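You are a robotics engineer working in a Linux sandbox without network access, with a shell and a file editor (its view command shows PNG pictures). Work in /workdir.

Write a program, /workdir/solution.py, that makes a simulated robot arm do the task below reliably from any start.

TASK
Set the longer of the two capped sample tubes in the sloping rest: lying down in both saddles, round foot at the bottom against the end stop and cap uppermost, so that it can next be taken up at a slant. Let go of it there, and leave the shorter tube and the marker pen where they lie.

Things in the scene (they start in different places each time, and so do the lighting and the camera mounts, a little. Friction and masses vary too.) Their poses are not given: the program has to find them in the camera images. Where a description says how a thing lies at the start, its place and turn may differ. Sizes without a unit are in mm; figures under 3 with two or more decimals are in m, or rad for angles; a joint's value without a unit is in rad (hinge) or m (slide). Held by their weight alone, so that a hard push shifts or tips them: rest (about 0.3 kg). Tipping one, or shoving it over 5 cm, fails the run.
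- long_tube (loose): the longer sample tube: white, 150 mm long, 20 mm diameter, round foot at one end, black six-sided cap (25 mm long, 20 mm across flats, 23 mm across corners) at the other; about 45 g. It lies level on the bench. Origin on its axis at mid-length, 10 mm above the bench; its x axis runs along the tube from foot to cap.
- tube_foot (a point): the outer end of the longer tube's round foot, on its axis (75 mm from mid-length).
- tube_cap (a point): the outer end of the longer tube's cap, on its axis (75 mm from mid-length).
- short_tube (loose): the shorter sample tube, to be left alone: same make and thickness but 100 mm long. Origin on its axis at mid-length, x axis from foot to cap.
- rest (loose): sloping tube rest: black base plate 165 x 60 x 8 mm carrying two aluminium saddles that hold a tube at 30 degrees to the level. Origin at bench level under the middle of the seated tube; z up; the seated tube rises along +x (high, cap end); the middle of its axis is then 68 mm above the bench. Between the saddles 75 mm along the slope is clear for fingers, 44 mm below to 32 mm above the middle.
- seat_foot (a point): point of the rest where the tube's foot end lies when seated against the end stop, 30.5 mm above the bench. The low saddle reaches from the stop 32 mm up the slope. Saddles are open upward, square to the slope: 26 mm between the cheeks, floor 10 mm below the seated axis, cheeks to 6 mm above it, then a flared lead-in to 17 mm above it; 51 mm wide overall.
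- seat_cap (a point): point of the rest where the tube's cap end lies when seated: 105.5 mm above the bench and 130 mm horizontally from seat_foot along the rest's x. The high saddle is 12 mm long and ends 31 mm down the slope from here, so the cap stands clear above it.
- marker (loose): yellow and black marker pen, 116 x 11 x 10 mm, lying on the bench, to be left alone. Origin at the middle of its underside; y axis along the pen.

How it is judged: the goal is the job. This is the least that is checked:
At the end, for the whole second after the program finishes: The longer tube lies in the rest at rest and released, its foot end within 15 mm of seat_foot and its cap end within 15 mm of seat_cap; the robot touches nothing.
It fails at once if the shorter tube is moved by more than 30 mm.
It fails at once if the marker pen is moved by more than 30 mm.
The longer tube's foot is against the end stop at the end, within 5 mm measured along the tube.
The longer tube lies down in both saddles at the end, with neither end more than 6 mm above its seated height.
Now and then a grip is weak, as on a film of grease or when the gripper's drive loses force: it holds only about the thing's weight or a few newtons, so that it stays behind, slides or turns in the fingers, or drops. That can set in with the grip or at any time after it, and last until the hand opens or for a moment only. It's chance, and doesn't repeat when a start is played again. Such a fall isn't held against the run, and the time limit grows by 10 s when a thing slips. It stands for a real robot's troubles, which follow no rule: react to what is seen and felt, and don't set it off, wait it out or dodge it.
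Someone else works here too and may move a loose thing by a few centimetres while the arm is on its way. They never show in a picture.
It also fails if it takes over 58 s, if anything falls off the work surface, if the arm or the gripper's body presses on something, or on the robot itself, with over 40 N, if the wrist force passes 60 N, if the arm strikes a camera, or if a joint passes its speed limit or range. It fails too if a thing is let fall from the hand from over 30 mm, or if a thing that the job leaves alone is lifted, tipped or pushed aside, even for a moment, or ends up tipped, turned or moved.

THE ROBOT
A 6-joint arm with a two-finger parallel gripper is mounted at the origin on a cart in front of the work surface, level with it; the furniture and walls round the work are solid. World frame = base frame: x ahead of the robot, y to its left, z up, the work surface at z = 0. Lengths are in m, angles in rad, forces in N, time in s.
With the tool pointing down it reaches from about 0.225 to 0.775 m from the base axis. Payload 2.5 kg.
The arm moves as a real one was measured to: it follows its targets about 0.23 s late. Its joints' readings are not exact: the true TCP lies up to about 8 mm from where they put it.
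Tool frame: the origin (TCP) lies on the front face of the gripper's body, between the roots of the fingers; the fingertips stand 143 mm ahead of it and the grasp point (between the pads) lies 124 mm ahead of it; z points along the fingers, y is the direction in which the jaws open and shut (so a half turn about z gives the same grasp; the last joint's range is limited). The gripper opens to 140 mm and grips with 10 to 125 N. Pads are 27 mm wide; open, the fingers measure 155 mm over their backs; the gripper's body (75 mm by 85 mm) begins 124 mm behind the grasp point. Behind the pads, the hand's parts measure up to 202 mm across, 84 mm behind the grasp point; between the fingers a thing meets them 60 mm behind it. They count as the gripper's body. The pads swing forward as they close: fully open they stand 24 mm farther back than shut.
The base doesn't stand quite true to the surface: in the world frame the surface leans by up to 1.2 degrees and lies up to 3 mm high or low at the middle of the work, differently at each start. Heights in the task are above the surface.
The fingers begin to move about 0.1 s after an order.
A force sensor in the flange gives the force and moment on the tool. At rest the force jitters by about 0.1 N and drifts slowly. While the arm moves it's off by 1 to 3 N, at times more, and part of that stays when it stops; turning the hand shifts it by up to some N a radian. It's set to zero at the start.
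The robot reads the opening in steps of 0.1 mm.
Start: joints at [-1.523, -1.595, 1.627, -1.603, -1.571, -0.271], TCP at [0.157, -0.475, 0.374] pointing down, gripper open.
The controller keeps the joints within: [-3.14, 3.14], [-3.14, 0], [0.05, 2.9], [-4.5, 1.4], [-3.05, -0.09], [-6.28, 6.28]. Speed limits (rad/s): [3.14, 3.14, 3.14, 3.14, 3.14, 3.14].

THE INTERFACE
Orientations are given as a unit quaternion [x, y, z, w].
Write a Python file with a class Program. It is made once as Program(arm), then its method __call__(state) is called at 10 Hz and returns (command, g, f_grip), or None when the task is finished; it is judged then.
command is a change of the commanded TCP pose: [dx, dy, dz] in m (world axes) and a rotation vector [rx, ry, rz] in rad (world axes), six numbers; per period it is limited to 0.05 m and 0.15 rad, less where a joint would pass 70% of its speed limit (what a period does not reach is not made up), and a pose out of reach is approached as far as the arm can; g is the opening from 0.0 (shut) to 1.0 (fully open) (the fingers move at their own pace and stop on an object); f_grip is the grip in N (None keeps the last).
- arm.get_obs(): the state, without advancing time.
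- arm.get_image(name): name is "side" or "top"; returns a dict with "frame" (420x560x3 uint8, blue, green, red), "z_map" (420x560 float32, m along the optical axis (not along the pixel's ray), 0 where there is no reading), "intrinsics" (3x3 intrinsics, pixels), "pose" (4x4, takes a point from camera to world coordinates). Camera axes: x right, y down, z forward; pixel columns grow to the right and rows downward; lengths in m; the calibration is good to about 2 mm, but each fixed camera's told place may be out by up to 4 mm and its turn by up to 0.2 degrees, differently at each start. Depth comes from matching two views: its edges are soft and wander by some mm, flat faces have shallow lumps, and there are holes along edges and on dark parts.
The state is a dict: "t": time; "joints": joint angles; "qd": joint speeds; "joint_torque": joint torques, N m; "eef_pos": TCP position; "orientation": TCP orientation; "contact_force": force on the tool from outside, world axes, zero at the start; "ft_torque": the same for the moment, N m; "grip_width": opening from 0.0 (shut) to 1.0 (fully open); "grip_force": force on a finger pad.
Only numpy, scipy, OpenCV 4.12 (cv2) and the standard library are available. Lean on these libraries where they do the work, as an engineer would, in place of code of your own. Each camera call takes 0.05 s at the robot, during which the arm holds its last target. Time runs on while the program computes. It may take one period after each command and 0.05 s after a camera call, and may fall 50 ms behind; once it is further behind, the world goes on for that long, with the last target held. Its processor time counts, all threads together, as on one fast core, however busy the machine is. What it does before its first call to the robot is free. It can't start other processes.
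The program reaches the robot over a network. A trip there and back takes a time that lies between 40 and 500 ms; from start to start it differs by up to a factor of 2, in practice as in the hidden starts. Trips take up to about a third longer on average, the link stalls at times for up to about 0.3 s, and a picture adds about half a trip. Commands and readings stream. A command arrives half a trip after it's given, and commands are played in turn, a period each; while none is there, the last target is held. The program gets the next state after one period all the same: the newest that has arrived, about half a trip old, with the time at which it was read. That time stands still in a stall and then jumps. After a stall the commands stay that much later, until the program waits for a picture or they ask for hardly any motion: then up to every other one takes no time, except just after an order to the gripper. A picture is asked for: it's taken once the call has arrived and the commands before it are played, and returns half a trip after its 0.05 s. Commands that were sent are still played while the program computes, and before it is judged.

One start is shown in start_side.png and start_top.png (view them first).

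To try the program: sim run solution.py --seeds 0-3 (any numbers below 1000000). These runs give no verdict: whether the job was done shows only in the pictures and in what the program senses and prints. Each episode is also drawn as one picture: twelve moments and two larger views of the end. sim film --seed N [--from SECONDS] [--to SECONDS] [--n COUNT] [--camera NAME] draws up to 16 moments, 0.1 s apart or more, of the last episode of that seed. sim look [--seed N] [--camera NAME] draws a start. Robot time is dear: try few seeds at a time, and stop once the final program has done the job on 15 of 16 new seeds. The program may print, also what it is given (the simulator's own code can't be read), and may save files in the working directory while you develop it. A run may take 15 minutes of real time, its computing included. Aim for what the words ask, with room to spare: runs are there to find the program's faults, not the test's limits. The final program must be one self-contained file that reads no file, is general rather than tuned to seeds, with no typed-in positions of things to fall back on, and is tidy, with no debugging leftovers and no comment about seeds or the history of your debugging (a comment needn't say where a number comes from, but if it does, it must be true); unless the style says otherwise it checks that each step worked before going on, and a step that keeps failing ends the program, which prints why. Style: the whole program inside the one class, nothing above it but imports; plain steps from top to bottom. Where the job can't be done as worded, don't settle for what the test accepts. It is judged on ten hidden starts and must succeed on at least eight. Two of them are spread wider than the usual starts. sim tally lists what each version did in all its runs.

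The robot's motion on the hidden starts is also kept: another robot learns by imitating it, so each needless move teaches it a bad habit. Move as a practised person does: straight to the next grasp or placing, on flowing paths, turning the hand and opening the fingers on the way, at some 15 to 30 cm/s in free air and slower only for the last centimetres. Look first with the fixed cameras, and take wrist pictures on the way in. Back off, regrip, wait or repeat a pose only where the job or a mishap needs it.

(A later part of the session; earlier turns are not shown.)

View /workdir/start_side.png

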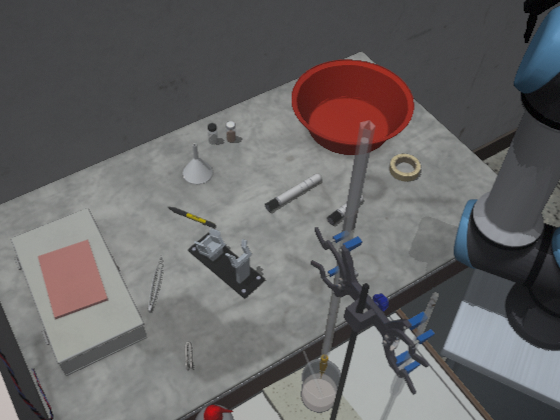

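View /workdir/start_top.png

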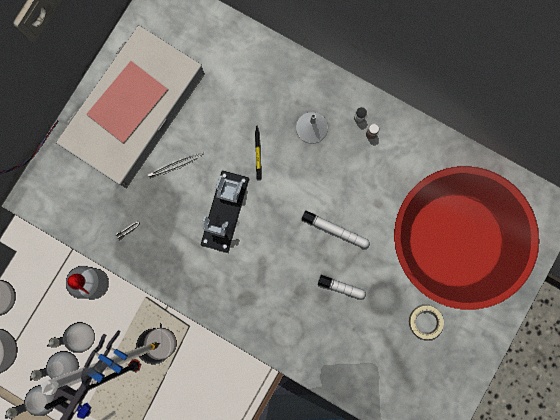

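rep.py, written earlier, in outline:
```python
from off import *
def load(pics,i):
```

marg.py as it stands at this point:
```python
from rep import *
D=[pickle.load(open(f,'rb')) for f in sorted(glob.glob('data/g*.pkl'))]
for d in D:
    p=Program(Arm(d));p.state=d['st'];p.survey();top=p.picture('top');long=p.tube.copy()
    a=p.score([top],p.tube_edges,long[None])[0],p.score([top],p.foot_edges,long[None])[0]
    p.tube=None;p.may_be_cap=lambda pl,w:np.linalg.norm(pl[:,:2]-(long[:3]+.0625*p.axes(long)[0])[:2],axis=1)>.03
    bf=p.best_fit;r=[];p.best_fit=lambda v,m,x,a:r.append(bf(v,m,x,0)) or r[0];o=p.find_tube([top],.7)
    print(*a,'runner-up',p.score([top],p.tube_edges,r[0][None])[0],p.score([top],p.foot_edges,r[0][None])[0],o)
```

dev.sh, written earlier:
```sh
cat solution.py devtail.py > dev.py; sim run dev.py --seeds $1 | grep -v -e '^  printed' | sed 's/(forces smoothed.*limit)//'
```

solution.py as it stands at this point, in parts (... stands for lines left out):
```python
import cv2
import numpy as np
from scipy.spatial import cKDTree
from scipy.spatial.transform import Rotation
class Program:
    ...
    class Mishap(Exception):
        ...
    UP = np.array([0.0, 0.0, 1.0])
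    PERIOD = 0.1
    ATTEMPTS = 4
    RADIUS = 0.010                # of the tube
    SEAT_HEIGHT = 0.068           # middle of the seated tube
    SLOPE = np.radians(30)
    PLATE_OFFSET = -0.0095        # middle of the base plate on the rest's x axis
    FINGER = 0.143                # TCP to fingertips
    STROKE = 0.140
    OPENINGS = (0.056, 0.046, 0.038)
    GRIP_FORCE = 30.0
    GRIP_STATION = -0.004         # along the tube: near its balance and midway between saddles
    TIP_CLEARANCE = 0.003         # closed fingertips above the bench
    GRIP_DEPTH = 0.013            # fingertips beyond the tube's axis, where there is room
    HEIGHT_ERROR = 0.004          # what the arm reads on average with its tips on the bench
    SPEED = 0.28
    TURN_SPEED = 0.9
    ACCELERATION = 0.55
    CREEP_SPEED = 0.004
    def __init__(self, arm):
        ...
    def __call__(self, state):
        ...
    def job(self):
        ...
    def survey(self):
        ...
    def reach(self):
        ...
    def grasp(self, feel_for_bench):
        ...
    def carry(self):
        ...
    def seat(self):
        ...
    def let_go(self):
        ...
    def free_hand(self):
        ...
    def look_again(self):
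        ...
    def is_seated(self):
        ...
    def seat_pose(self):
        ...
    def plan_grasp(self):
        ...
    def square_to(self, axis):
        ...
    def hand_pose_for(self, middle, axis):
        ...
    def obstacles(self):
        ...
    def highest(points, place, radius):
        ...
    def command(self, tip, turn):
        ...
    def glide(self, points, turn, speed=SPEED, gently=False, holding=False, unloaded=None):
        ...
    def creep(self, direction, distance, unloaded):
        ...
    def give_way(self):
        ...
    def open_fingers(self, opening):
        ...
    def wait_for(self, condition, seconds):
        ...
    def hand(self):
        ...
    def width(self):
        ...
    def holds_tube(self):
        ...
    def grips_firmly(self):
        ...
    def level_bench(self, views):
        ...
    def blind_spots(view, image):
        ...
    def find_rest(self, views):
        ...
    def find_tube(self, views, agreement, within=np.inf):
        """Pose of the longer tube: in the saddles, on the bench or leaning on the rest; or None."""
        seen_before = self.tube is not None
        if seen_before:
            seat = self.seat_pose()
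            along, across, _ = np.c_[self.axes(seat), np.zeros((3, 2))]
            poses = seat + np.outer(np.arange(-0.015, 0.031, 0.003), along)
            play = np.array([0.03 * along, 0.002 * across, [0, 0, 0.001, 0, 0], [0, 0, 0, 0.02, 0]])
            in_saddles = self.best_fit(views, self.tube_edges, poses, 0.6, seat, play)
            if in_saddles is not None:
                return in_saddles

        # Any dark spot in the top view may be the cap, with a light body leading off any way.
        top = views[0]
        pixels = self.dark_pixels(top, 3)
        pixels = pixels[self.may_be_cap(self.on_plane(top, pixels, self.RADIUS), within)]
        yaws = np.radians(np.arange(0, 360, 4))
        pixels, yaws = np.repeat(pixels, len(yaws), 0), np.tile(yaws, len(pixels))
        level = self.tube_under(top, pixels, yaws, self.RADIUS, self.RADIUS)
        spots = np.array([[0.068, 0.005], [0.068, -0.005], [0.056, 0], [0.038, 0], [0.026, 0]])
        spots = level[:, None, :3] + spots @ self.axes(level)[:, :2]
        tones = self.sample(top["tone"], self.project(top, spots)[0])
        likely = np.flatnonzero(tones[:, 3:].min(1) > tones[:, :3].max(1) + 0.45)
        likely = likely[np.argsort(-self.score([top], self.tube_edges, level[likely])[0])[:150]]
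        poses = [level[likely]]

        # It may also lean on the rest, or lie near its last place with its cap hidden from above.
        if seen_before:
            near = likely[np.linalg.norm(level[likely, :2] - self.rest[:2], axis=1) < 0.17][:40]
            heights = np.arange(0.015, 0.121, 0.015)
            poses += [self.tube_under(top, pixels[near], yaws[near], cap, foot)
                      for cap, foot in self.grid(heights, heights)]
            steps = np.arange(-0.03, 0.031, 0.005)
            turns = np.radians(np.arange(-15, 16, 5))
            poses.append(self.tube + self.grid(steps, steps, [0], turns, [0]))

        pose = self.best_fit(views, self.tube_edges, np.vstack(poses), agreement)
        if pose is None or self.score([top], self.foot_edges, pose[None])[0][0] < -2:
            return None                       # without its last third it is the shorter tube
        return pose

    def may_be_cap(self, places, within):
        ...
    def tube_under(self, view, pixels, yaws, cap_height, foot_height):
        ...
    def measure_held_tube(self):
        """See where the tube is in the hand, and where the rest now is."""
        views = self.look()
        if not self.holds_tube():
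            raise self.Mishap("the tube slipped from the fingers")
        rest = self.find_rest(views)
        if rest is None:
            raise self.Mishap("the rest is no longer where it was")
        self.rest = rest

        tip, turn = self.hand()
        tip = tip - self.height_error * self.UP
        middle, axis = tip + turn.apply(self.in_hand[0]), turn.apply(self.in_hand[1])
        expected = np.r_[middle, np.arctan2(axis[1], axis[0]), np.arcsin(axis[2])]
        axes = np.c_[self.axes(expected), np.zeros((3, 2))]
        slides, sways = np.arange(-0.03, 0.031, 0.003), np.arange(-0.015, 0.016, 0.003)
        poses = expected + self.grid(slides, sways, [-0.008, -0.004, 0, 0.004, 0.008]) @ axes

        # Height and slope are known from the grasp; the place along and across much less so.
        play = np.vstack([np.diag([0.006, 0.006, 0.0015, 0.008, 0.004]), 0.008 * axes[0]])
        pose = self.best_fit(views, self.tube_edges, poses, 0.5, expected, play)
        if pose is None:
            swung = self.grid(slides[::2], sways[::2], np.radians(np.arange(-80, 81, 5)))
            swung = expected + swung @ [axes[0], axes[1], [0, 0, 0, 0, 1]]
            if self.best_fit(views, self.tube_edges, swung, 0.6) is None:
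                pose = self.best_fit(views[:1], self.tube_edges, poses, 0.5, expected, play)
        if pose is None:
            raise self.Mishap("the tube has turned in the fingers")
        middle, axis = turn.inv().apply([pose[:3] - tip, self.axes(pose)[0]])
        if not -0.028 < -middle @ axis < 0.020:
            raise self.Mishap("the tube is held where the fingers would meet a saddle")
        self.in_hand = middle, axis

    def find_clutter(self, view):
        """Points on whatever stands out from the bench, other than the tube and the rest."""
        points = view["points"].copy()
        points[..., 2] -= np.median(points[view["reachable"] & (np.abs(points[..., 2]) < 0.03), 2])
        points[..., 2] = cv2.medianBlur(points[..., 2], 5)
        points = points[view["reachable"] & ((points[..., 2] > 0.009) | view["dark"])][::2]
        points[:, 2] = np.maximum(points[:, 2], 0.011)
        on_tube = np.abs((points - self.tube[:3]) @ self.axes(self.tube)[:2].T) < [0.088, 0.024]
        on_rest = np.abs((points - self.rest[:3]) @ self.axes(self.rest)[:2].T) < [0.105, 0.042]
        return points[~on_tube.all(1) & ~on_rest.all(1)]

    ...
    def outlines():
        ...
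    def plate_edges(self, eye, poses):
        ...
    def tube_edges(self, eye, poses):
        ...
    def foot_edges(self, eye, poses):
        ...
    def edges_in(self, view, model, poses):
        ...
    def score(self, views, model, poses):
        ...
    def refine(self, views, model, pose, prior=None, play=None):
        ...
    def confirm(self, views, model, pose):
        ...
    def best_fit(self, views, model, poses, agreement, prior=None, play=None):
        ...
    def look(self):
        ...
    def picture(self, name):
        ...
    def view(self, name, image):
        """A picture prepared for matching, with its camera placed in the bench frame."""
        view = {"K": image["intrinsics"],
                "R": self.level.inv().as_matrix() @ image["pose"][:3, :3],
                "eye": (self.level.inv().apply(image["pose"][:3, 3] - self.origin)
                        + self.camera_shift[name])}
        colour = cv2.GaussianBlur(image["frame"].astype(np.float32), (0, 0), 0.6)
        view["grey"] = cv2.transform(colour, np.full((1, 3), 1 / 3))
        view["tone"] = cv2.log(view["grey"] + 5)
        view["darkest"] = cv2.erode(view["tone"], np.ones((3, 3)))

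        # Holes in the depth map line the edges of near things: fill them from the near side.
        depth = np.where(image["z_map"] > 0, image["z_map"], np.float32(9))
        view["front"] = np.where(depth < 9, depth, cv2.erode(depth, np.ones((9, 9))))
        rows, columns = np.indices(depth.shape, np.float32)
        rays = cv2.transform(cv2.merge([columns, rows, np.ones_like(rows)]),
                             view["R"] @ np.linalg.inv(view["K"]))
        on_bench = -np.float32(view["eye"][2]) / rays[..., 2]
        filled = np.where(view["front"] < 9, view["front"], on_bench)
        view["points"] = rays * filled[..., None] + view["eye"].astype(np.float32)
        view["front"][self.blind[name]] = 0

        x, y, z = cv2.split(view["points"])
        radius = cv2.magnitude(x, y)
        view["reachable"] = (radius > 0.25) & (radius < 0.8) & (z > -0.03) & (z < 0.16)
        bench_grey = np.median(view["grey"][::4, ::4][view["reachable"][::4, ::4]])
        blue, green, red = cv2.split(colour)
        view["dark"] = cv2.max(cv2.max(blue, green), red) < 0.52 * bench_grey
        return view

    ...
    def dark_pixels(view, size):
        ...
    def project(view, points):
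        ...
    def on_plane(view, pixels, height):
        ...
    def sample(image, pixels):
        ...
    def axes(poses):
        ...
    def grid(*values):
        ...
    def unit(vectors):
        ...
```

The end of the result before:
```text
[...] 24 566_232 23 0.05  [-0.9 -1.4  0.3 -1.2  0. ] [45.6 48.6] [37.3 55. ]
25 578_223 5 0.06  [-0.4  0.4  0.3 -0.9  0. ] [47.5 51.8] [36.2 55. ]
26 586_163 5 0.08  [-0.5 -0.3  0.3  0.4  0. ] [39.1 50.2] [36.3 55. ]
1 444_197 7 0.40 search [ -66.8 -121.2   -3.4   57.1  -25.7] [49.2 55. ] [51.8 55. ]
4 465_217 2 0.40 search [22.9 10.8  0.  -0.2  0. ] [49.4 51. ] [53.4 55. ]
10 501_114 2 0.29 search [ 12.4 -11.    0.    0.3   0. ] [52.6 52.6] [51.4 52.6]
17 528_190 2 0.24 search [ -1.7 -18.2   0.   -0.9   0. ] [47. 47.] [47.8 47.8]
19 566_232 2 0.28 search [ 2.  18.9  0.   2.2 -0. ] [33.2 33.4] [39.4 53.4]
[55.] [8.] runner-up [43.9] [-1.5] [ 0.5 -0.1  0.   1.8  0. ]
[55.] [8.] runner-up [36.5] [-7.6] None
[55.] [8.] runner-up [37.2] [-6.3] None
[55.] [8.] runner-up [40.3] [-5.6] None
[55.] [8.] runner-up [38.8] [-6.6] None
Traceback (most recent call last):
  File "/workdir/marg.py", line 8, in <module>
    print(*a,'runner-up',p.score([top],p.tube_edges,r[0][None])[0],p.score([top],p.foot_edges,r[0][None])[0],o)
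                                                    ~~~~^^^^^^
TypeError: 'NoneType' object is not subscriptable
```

```bash
cd /workdir; export OMP_NUM_THREADS=1; cat > m2.py <<'E'
from rep import *
T=[]
for f in sorted(glob.glob('data/g*.pkl')):
    d=pickle.load(open(f,'rb'));p=Program(Arm(d));p.state=d['st'];p.survey();v=p.picture('top')
    im=d['top'][0]['frame'].copy();m=v['dark']&v['reachable'];im[m]=(0,0,255);px=p.dark_pixels(v,3);im[px[:,1],px[:,0]]=(0,255,0)
    q=p.project(v,p.clutter)[0].round().astype(int).clip(0,[559,419]);im[q[:,1],q[:,0],0]=255
    print(len(px),m.sum(),len(p.dark_pixels(v,9)),len(p.clutter));T.append(im)
cv2.imwrite('v.png',np.vstack([np.hstack(T[i:i+3]) for i in range(0,12,3)]))
E
python3 m2.py
```

View /workdir/v.png

```text
348 2810 85 8057
365 2572 78 7949
700 5873 107 8159
341 2752 80 7927
387 3217 83 8153
700 6171 333 8033
381 3189 82 8036
414 3415 83 7853
379 3308 71 8038
398 3349 72 7875
415 3275 105 8058
296 2385 64 7565
```

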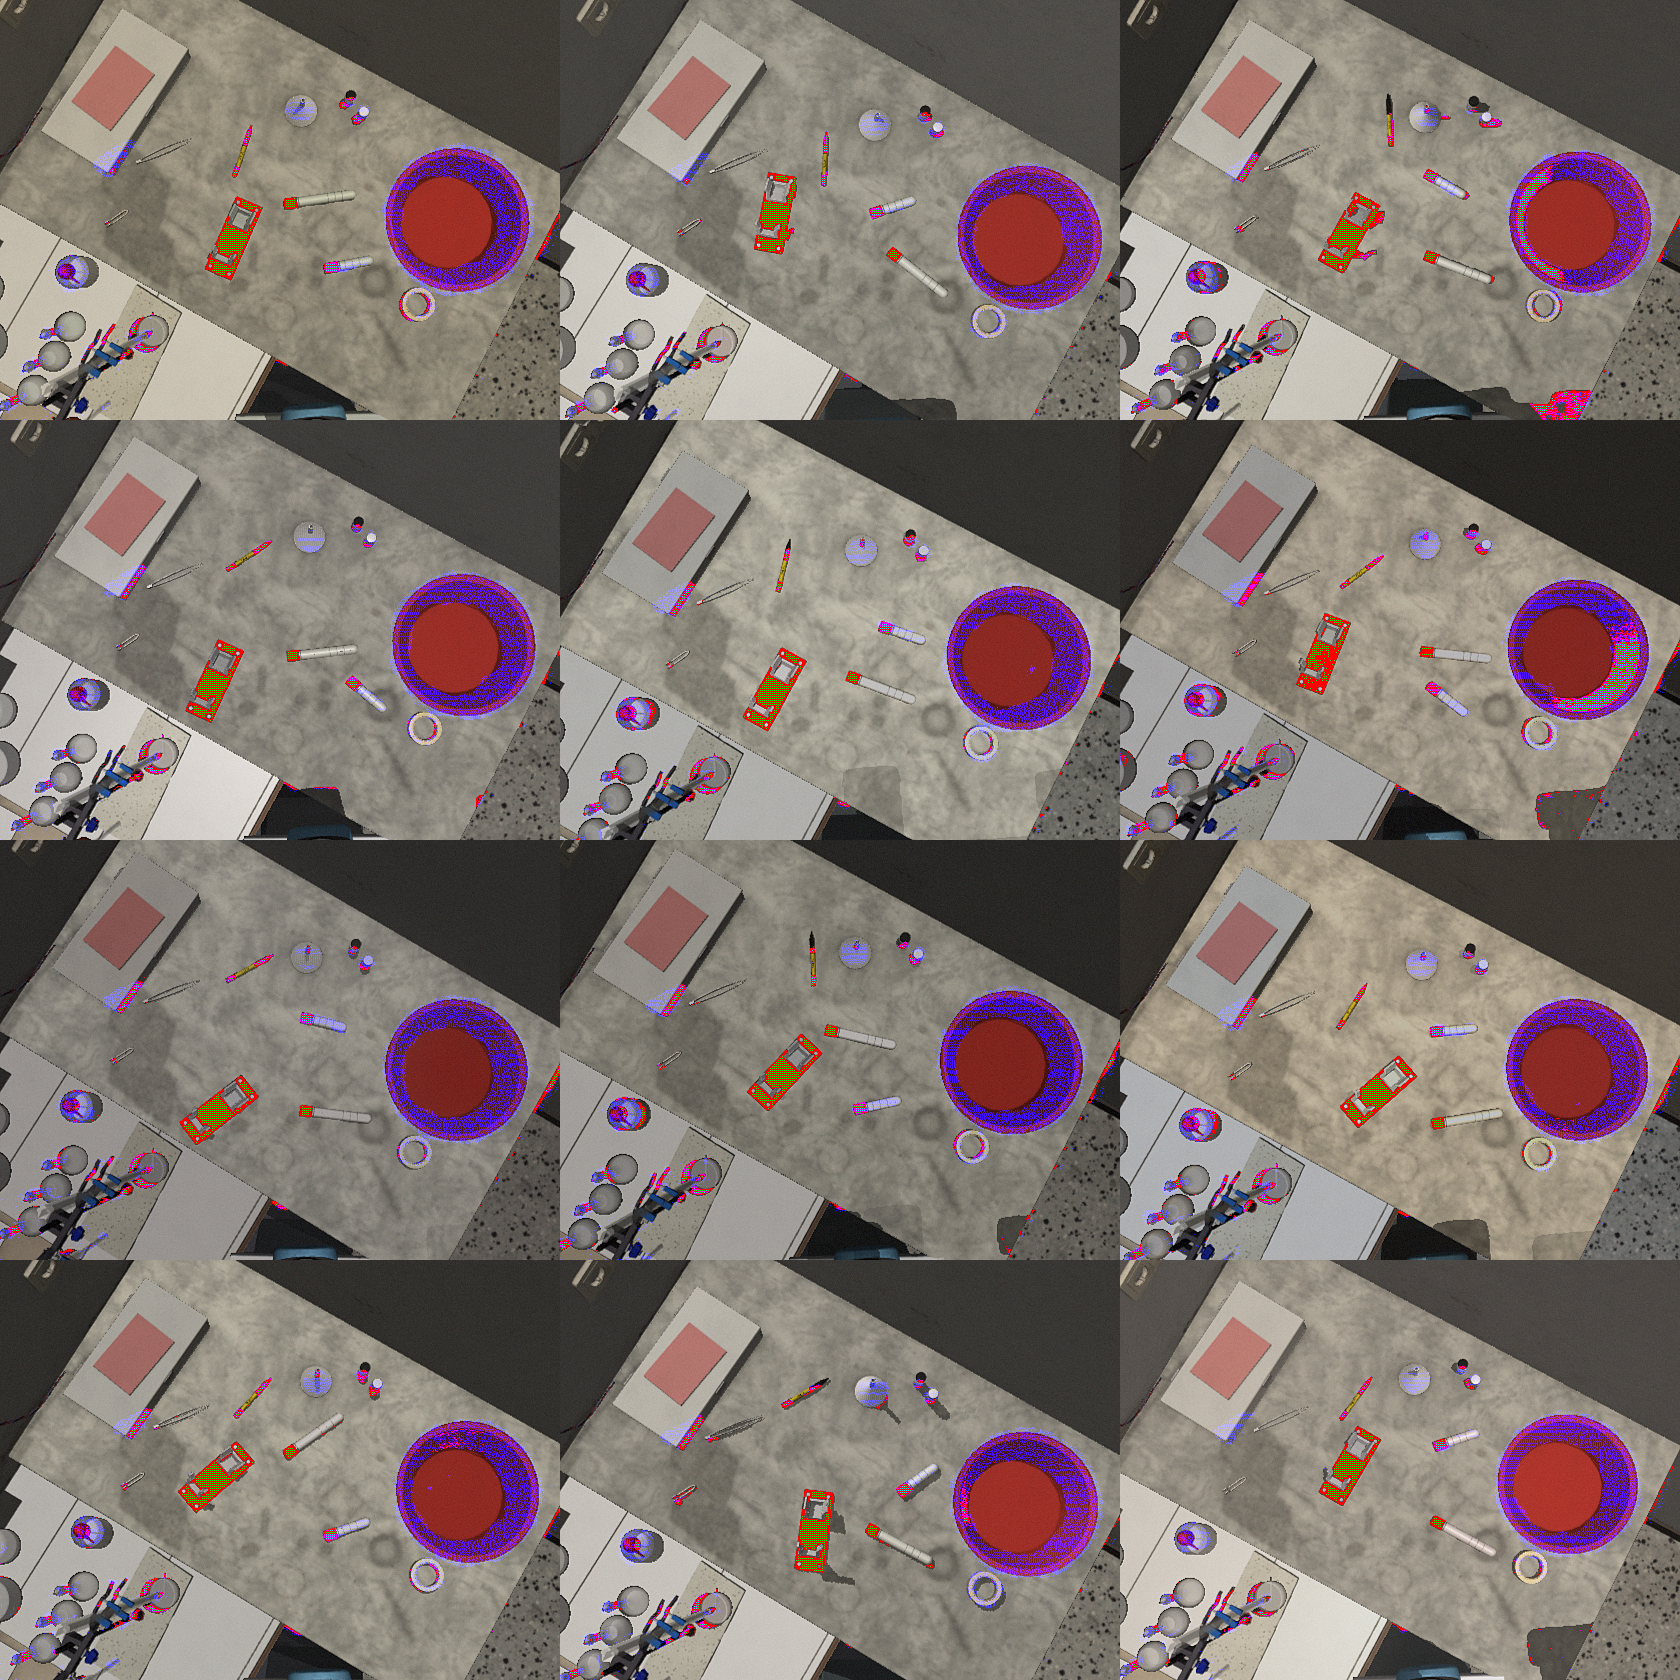

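```bash
cd /workdir; python3 - <<'E'
s=open('solution.py').read()
def rep(a,b):
    global s
    assert a in s,a
    s=s.replace(a,b)
rep('''        view["dark"] = cv2.max(cv2.max(blue, green), red) < 0.52 * bench_grey
''','''        most, least = cv2.max(cv2.max(blue, green), red), cv2.min(cv2.min(blue, green), red)
        view["dark"] = (most < 0.56 * bench_grey) & (most - least < 0.2 * bench_grey)
''')
rep("[:700]","[:1000]")
rep('''        points = points[view["reachable"] & ((points[..., 2] > 0.009) | view["dark"])][::2]
''','''        # The pen is too low for the depth map, but shows as dark and, unlike a shadow, thin.
        thin = cv2.morphologyEx(view["dark"].astype(np.uint8), cv2.MORPH_TOPHAT, np.ones((9, 9)))
        thin = cv2.morphologyEx(thin, cv2.MORPH_OPEN, np.ones((3, 3))) > 0
        points = points[view["reachable"] & ((points[..., 2] > 0.009) | thin)][::2]
''')
rep('''        if pose is None or self.score([top], self.foot_edges, pose[None])[0][0] < -2:
            return None                       # without its last third it is the shorter tube
        return pose
''','''        if pose is None:
            return None
        (support,), (seen,) = self.score([top], self.foot_edges, pose[None])
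        return pose if support >= 0.2 * seen else None    # else it is the shorter tube
''')
open('solution.py','w').write(s)
E
export OMP_NUM_THREADS=1; python3 marg.py; python3 m2.py | cut -d' ' -f1 | xargs; mkdir -p old; mv data/r* old/; sh dev.sh 3-4; sh dev.sh 6-9
```

```text
[55.] [8.] runner-up [43.9] [-1.5] None
[55.] [8.] runner-up [36.5] [-7.6] None
[55.] [8.] runner-up [37.2] [-6.3] None
[55.] [8.] runner-up [40.3] [-5.6] None
[55.] [8.] runner-up [38.8] [-6.6] None
[55.] [8.] runner-up [41.1] [-3.1] None
[55.] [8.] runner-up [37.2] [-8.] None
[55.] [8.] runner-up [39.9] [-4.1] None
[55.] [8.] runner-up [40.1] [-3.6] None
[55.] [8.] runner-up [36.4] [-8.] None
[55.] [8.] runner-up [39.] [-6.4] None
[55.] [8.] runner-up [38.3] [-7.1] None
376 376 717 363 414 480 406 445 402 417 426 327
seed 3: ran (18.23 s, 0.38 s of it while the program computed)
  peaks : {'wrist_N': 9.66, 'joint_speed': 0.25}; upsets: ['long_tube was moved 25 mm at 3.2 s']
    id 466_217
    herr 4.0 tube [517.7   7.6  10.   95.4   0. ]
    inhand [-6.  -0.3 -5.9] [-1.    -0.001  0.   ] end dz 2.9
    ends [[-1.0, 1.2, 0.2], [-1.0, -1.4, 0.2]] rest moved [ 0.1 -0.2 -0.2]
    Done: the tube lies in the rest.
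     reach@0.0 grasp@3.9 carry@7.6 seat@9.7 let_go@14.3 look_again@15.7 end@15.7
seed 4: ran (16.58 s, 0.28 s of it while the program computed)
  peaks : {'wrist_N': 12.22, 'joint_speed': 0.37}
    id 481_204
    herr 4.0 tube [485.4 -20.3  10.   68.9   0. ]
    inhand [-6.1 -2.1 -5.1] [-1.    -0.002  0.   ] end dz 2.2
    ends [[-1.0, 0.6, 0.1], [-1.0, -1.3, 0.1]] rest moved [-0.3 -0.1  0. ]
    Done: the tube lies in the rest.
     reach@0.0 grasp@3.6 carry@6.5 seat@8.9 let_go@13.2 look_again@14.5 end@14.5
seed 3 drawn, picture: /workdir/pics/film_29_3.png
seed 4 drawn, picture: /workdir/pics/film_29_4.png
2 run
seed 6: ran (16.36 s, 0.32 s of it while the program computed)
  peaks : {'wrist_N': 10.05, 'joint_speed': 0.31}
    id 444_197
    herr 4.0 tube [445.3 -54.9  10.   84.2   0. ]
    inhand [-2.8 -1.5 -7.1] [-1. -0.  0.] end dz 3.4
    ends [[-0.9, 0.4, 0.1], [-0.9, -0.1, 0.1]] rest moved [ 0.  -0.3 -0.1]
    Done: the tube lies in the rest.
     reach@0.0 grasp@3.5 carry@6.6 seat@8.5 let_go@12.6 look_again@13.9 end@13.9
seed 7: ran (17.15 s, 0.17 s of it while the program computed)
  peaks : {'wrist_N': 13.28, 'joint_speed': 0.31}
    id 524_169
    herr 4.0 tube [601.2   5.4  10.   77.1   0. ]
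    inhand [-1.6 -3.6 -6.7] [-1.    -0.001  0.   ] end dz 3.0
    ends [[-0.7, 1.2, 0.3], [-0.7, 0.2, 0.3]] rest moved [ 0.1 -0.3 -0.4]
    Done: the tube lies in the rest.
     reach@0.0 grasp@3.9 carry@7.2 seat@9.2 let_go@13.5 look_again@14.8 end@14.8
seed 8: ran (17.42 s, 0.4 s of it while the program computed)
  peaks : {'wrist_N': 11.88, 'joint_speed': 0.31}; upsets: ['long_tube was moved 16 mm at 3.5 s']
    id 501_114
    herr 4.0 tube [454.3 -64.1  10.   96.9   0. ]
    inhand [-4.8  1.  -6.9] [-1.    -0.003  0.   ] end dz 3.3
    ends [[-0.2, 0.9, 0.3], [-0.2, -1.8, 0.3]] rest moved [ 0.1 -0.1  0.1]
    Done: the tube lies in the rest.
     reach@0.0 grasp@3.6 carry@7.5 seat@9.2 let_go@13.6 look_again@14.9 end@14.9
seed 9: ran (18.12 s, 0.33 s of it while the program computed)
  peaks : {'wrist_N': 11.87, 'joint_speed': 0.29}; upsets: ['long_tube was moved 22 mm at 4.2 s']
    id 566_233
    herr 4.0 tube [646.3  10.8  10.  127.5   0. ]
    inhand [-3.  -6.1 -5.7] [-1. -0.  0.] end dz 2.8
    ends [[-1.6, -0.3, 0.5], [-1.6, 1.6, 0.5]] rest moved [ 0.  0. -0.]
    Done: the tube lies in the rest.
     reach@0.0 grasp@4.4 carry@8.1 seat@9.8 let_go@14.1 look_again@15.5 end@15.5
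seed 6 drawn, picture: /workdir/pics/film_33_6.png
seed 7 drawn, picture: /workdir/pics/film_33_7.png
seed 8 drawn, picture: /workdir/pics/film_33_8.png
seed 9 drawn, picture: /workdir/pics/film_33_9.png
4 run
```

View /workdir/pics/film_33_7.png

```bash
cd /workdir; cat > sp.py <<'E'
import sys,re,numpy as np
L=[l for l in open(sys.argv[1])];prev=None
for l in L:
    c,m,F=[np.array(x.split(),float) for x in re.findall(r'\[(.*?)\]',l)];w=l.split()
    print(w[0],w[1],'v%3.0f'%(0 if prev is None else np.linalg.norm(c-prev)),c.round().astype(int),m[2],F,*w[-2:]);prev=c
E
python3 sp.py data/r524_169.txt
```

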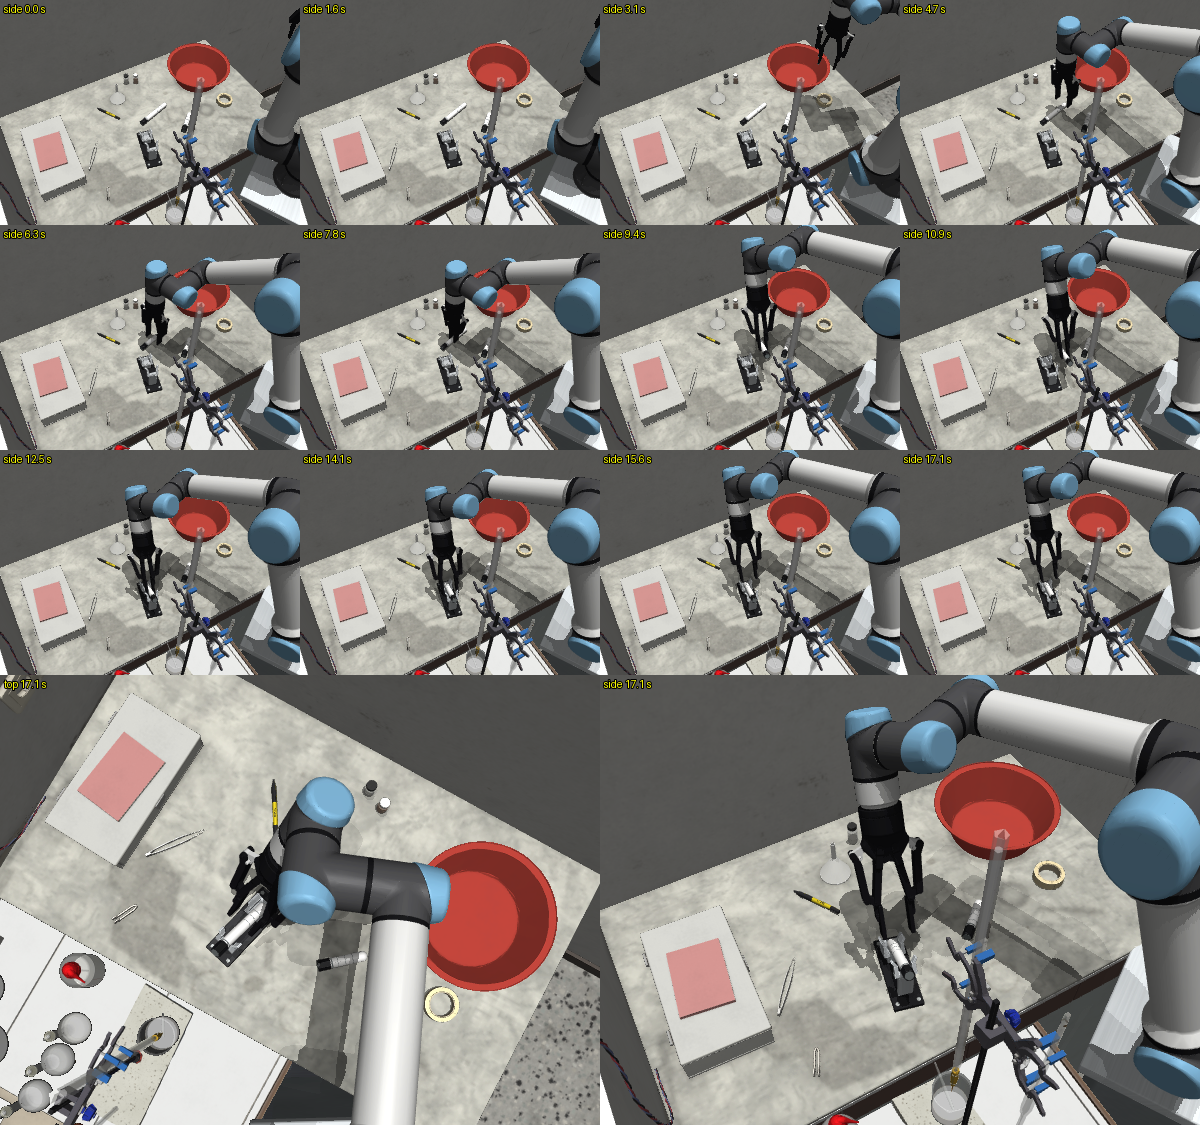

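```text
0.00 reach v  0 [ 162 -469  243] 242.7 [0. 0. 0.] 140.0 0.0
1.07 reach v  7 [ 166 -464  243] 242.7 [ 0.1 -0.   0.3] 140.0 0.0
1.18 reach v 13 [ 175 -454  243] 242.7 [ 0.1 -0.  -0.1] 140.0 0.0
1.27 reach v 18 [ 188 -440  242] 242.7 [-0.1 -0.  -0.1] 140.0 0.0
1.27 reach v 24 [ 204 -423  242] 242.7 [-0.1 -0.  -0.1] 140.0 0.0
1.48 reach v 27 [ 222 -403  241] 242.7 [-0.3  0.  -0.3] 107.3 0.0
1.55 reach v 27 [ 241 -383  240] 242.7 [-0.5 -0.8  0.2] 88.6 0.0
1.65 reach v 27 [ 260 -363  238] 242.7 [-1.6 -0.4 -0.1] 63.5 0.0
1.77 reach v 27 [ 278 -343  236] 242.6 [-0.5 -1.8  0.3] 56.0 0.0
1.82 reach v 27 [ 297 -323  234] 242.5 [-0.7 -1.4  0.7] 56.0 0.0
1.97 reach v 27 [ 316 -303  231] 242.2 [ 0.8 -0.1 -1. ] 56.0 0.0
2.08 reach v 27 [ 334 -284  228] 241.7 [-0.3 -1.   0.1] 56.0 0.0
2.17 reach v 27 [ 353 -264  224] 240.9 [-0.6 -0.7 -0.7] 56.0 0.0
2.27 reach v 27 [ 371 -244  220] 239.7 [-1.1  0.3  0.3] 56.0 0.0
2.38 reach v 27 [ 390 -224  215] 238.0 [ 0.7  0.1 -0.4] 56.0 0.0
2.46 reach v 27 [ 408 -205  209] 236.5 [0.1 0.1 1.1] 56.0 0.0
2.56 reach v 27 [ 426 -185  202] 234.1 [-1.  -0.7  0.9] 56.0 0.0
2.69 reach v 27 [ 444 -166  195] 230.3 [ 0.8 -1.1  1.1] 56.0 0.0
2.77 reach v 27 [ 462 -147  186] 227.5 [ 1.  -1.1  0.2] 56.0 0.0
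2.85 reach v 27 [ 479 -128  176] 224.6 [ 0.7 -0.8 -0.5] 56.0 0.0
2.96 reach v 27 [ 496 -110  165] 219.9 [-0.1 -1.7 -0.4] 56.0 0.0
3.08 reach v 27 [513 -92 152] 214.0 [ 1.3 -1.6 -1.1] 56.0 0.0
3.18 reach v 27 [528 -75 138] 207.6 [ 0.8 -2.1  0.3] 56.0 0.0
3.29 reach v 24 [542 -61 124] 200.2 [-0.  -3.2  0.1] 56.0 0.0
3.38 reach v 20 [552 -50 111] 193.8 [ 0.5 -1.8  1.7] 56.0 0.0
3.47 reach v 17 [560 -41 100] 185.9 [-0.2 -2.2  0.4] 56.0 0.0
3.59 reach v 13 [566 -35  90] 173.4 [-0.1 -0.6 -0.3] 56.0 0.0
3.67 reach v  9 [570 -31  83] 164.0 [ 0.5 -1.9 -0.3] 56.0 0.0
3.77 reach v  5 [572 -28  79] 151.4 [ 0.3 -1.7 -0.1] 56.0 0.0
3.89 reach v  2 [573 -28  77] 135.8 [ 0.  -2.2  1.9] 56.0 0.0
3.93 grasp v  3 [575 -26  77] 130.2 [ 0.5 -3.2  0.9] 56.0 0.0
4.64 grasp v  7 [580 -20  76] 78.0 [ 0.  -1.8  0.2] 56.0 0.0
4.72 grasp v 12 [588 -12  74] 77.5 [ 0.4 -2.   0.6] 56.0 0.0
4.85 grasp v 17 [596  -3  62] 77.2 [ 0.5 -2.   0.6] 56.0 0.0
4.93 grasp v 15 [599   0  48] 77.1 [ 0.1 -2.8  0.5] 56.0 0.0
5.03 grasp v 11 [600   1  37] 77.0 [ 0.3 -2.4  0.7] 56.0 0.0
5.13 grasp v  8 [600   1  28] 76.9 [-0.4 -3.   0.2] 56.0 0.0
5.22 grasp v  6 [600   2  22] 75.9 [-0.2 -2.6  0.6] 56.0 0.0
5.33 grasp v  5 [600   2  17] 72.2 [-0.3 -2.4  0.6] 56.0 0.0
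5.45 grasp v  3 [600   2  14] 61.5 [ 0.9 -1.4  0.6] 56.0 0.0
5.53 grasp v  3 [600   2  11] 52.4 [ 0.2 -1.6  1.3] 56.0 0.0
5.65 grasp v  2 [600   2   9] 40.4 [ 0.4 -2.4 -0.1] 56.0 0.0
5.75 grasp v  1 [600   2   8] 31.9 [ 0.2 -2.   0.5] 56.0 0.0
5.84 grasp v  1 [600   2   7] 25.6 [-0.  -2.5  0.5] 56.0 0.0
5.93 grasp v  0 [600   2   7] 20.5 [-0.3 -2.7 -0.3] 56.0 0.0
6.05 grasp v  0 [600   2   7] 15.7 [ 0.4 -1.9 -0.2] 56.0 0.0
6.14 grasp v  0 [600   2   7] 13.0 [-0.1 -2.   0.1] 56.0 0.0
6.22 grasp v  0 [600   2   7] 11.0 [ 0.2 -1.9  0.3] 56.0 0.0
6.32 grasp v  0 [600   2   7] 9.3 [ 0.3 -2.   0.8] 56.0 0.0
6.44 grasp v  0 [600   2   7] 7.9 [ 0.3 -1.9  0.6] 56.0 0.0
6.52 grasp v  0 [600   2   7] 7.5 [ 0.4 -2.2  0.7] 56.0 0.0
6.65 grasp v  0 [600   2   7] 7.2 [ 0.9 -1.8  1. ] 56.0 0.0
6.75 grasp v  0 [600   2   7] 7.1 [ 0.5 -2.2  0.7] 56.0 0.0
6.84 grasp v  0 [600   2   7] 7.0 [ 0.8 -2.   0.7] 56.0 0.0
6.93 grasp v  0 [600   2   7] 7.0 [ 0.7 -2.2  0.7] 56.0 0.0
7.03 grasp v  0 [600   2   7] 7.0 [ 0.3 -1.9  0.8] 44.0 0.0
7.13 grasp v  0 [600   2   7] 7.0 [ 0.8 -2.2  0.7] 25.3 0.0
7.23 carry v  3 [600   2  10] 7.2 [-0.  -1.9  2.3] 17.7 30.7
7.30 carry v  8 [600   2  18] 7.2 [ 0.4 -1.9  2.5] 17.7 30.7
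7.37 carry v 14 [599   2  32] 7.2 [ 0.3 -1.8  2.6] 17.7 30.7
7.53 carry v 19 [597   5  50] 7.2 [ 0.4 -1.7  2.7] 17.7 30.7
7.60 carry v 22 [593   9  71] 7.2 [ 0.3 -1.9  2.6] 17.7 30.7
7.75 carry v 17 [588  14  87] 7.7 [ 0.7 -1.8 -0.8] 17.7 30.5
7.83 carry v 15 [582  20  99] 9.9 [ 0.6 -1.9 -1.5] 17.7 30.5
7.91 carry v 14 [576  27 110] 14.0 [ 0.5 -1.8 -1.7] 17.7 30.5
8.01 carry v 13 [569  34 118] 23.5 [-0.1 -2.5 -1. ] 17.7 30.5
8.15 carry v 13 [562  42 125] 44.4 [-0.4 -1.4 -1.1] 17.7 30.5
8.23 carry v 13 [554  51 130] 58.6 [ 1.9 -1.9 -1.1] 17.7 30.5
8.33 carry v 13 [545  60 134] 74.7 [ 1.1 -1.2 -1.7] 17.7 30.5
8.43 carry v 14 [536  70 136] 87.5 [ 0.3 -0.8 -1. ] 17.7 30.5
8.52 carry v 15 [526  81 137] 98.5 [ 0.4 -1.1 -0.3] 17.7 30.5
8.62 carry v 18 [513  94 136] 108.7 [ 0.3 -0.8  0.2] 17.7 30.5
8.72 carry v 17 [502 106 132] 117.7 [ 1.3 -1.6 -0.7] 17.7 30.5
8.85 carry v 13 [493 115 127] 125.7 [ 1.3 -0.7 -0.8] 17.7 30.5
8.94 carry v 10 [487 122 123] 130.0 [ 0.1 -1.2 -0.1] 17.7 30.5
9.03 carry v  6 [484 125 120] 133.0 [ 0.5 -0.5 -0.4] 17.7 30.5
9.15 carry v  2 [483 126 119] 134.8 [ 2.  -0.8 -0.9] 17.7 30.5
9.23 seat v  0 [483 126 119] 134.4 [ 0.5  0.1 -1.6] 17.7 30.5
9.33 seat v  0 [483 126 119] 132.3 [ 0.6 -0.5 -0.8] 17.7 30.5
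9.43 seat v  0 [483 126 119] 129.3 [-0.2 -0.  -1. ] 17.7 30.5
9.53 seat v  3 [485 128 119] 118.9 [ 0.3  1.3 -0.9] 17.7 30.5
10.57 seat v  8 [492 131 118] 118.9 [ 0.3  0.4 -0.5] 17.7 30.5
10.62 seat v 14 [504 138 116] 118.9 [ 0.4  0.6 -0.2] 17.7 30.5
10.74 seat v 18 [519 147 112] 118.9 [ 0.3  0.3 -0.4] 17.7 30.5
10.89 seat v 14 [527 155 104] 118.9 [-0.2  0.3 -0.6] 17.7 30.5
11.00 seat v 10 [527 160  95] 118.8 [ 0.1  0.7 -0.9] 17.7 30.5
11.10 seat v  8 [526 163  88] 118.4 [-1.   0.1 -1. ] 17.7 30.5
11.18 seat v  6 [524 165  82] 117.8 [-1.7 -0.2 -0.2] 17.7 30.5
11.27 seat v  4 [523 166  78] 116.3 [-1.2 -0.4  0.7] 17.7 30.5
11.37 seat v  3 [522 167  76] 112.3 [-0.3  0.8 -1. ] 17.7 30.5
11.37 seat v  2 [521 168  74] 112.3 [-0.3  0.8 -1. ] 17.7 30.5
11.37 seat v  2 [520 168  72] 112.3 [-0.3  0.8 -1. ] 17.7 30.5
11.68 seat v  1 [520 169  71] 92.9 [ 0.  -0.1 -0.3] 17.7 30.5
11.78 seat v  0 [520 169  70] 87.6 [-0.4  0.3 -1.1] 17.7 30.5
11.88 seat v  0 [520 169  70] 84.2 [-0.7  0.8 -0.5] 17.7 30.5
11.93 seat v  0 [520 169  70] 83.0 [ 0.4 -0.  -0.3] 17.7 30.5
12.03 seat v  0 [520 169  69] 80.0 [ 0.2  0.3 -0.2] 17.7 30.5
12.19 seat v  0 [520 169  69] 75.6 [0.2 0.  0. ] 17.7 30.5
12.29 seat v  0 [520 169  69] 73.6 [ 0.1  0.1 -0.5] 17.7 30.5
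12.36 seat v  0 [520 169  69] 72.5 [-0.  -0.1 -0.5] 17.7 30.5
12.46 seat v  0 [520 169  69] 71.5 [-0.3  0.1 -0.3] 17.7 30.5
12.57 seat v  0 [520 169  69] 70.7 [-0.2  0.4 -0.2] 17.7 30.5
12.68 seat v  0 [520 169  68] 70.1 [ 0.2  0.8 -0.3] 17.7 30.5
12.78 seat v  0 [520 169  68] 69.7 [ 0.   0.3 -0.3] 17.7 30.5
12.90 seat v  0 [520 169  68] 69.3 [ 0.2  0.6 -0.2] 17.7 30.5
12.98 seat v  0 [520 169  67] 69.2 [ 0.1  0.6 -0.2] 17.7 30.5
13.08 seat v  0 [520 169  67] 69.0 [-0.   0.5  0. ] 17.7 30.5
13.19 seat v  0 [520 169  67] 68.8 [ 0.1  0.3 -0.3] 17.7 30.5
13.30 seat v  0 [520 169  67] 68.5 [ 0.5 -0.2  2.1] 17.7 30.6
13.38 seat v  2 [520 169  68] 68.4 [ 0.6 -1.1  4.1] 17.7 30.8
13.48 let_go v  0 [520 169  68] 68.2 [ 1.  -1.9  7.2] 17.7 31.1
13.60 let_go v  0 [520 169  68] 68.1 [ 1.6 -2.6 10. ] 17.7 31.3
13.68 let_go v  0 [520 169  68] 68.0 [ 1.8 -2.9 11.4] 17.7 31.4
13.78 let_go v  0 [520 169  68] 67.9 [ 1.9 -3.4 13.3] 17.7 31.6
13.89 let_go v  0 [520 169  68] 68.0 [ 2.3 -2.1  7.1] 17.7 31.2
13.99 let_go v  3 [521 168  71] 68.0 [ 0.   0.3 -0.1] 35.9 0.0
14.08 let_go v  8 [524 165  78] 68.1 [ 0.1  0.3 -0.2] 46.0 0.0
14.15 let_go v 13 [528 162  89] 68.2 [-0.1  0.2  0.1] 46.0 0.0
14.24 let_go v 16 [532 158 104] 68.3 [-0.4  0.2  0.2] 46.0 0.0
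14.32 let_go v 13 [534 156 117] 68.3 [-0.3 -0.   0.1] 46.0 0.0
14.49 let_go v  9 [534 155 126] 69.1 [-0.9  0.2 -0.5] 46.0 0.0
14.60 let_go v  5 [535 155 131] 72.1 [-0.7  1.  -1.2] 46.0 0.0
14.70 let_go v  2 [535 155 133] 78.6 [-0.7  0.6 -0.6] 46.0 0.0
14.80 look_again v  0 [535 155 133] 132.9 [-0.3  0.8 -0. ] 46.0 0.0
```

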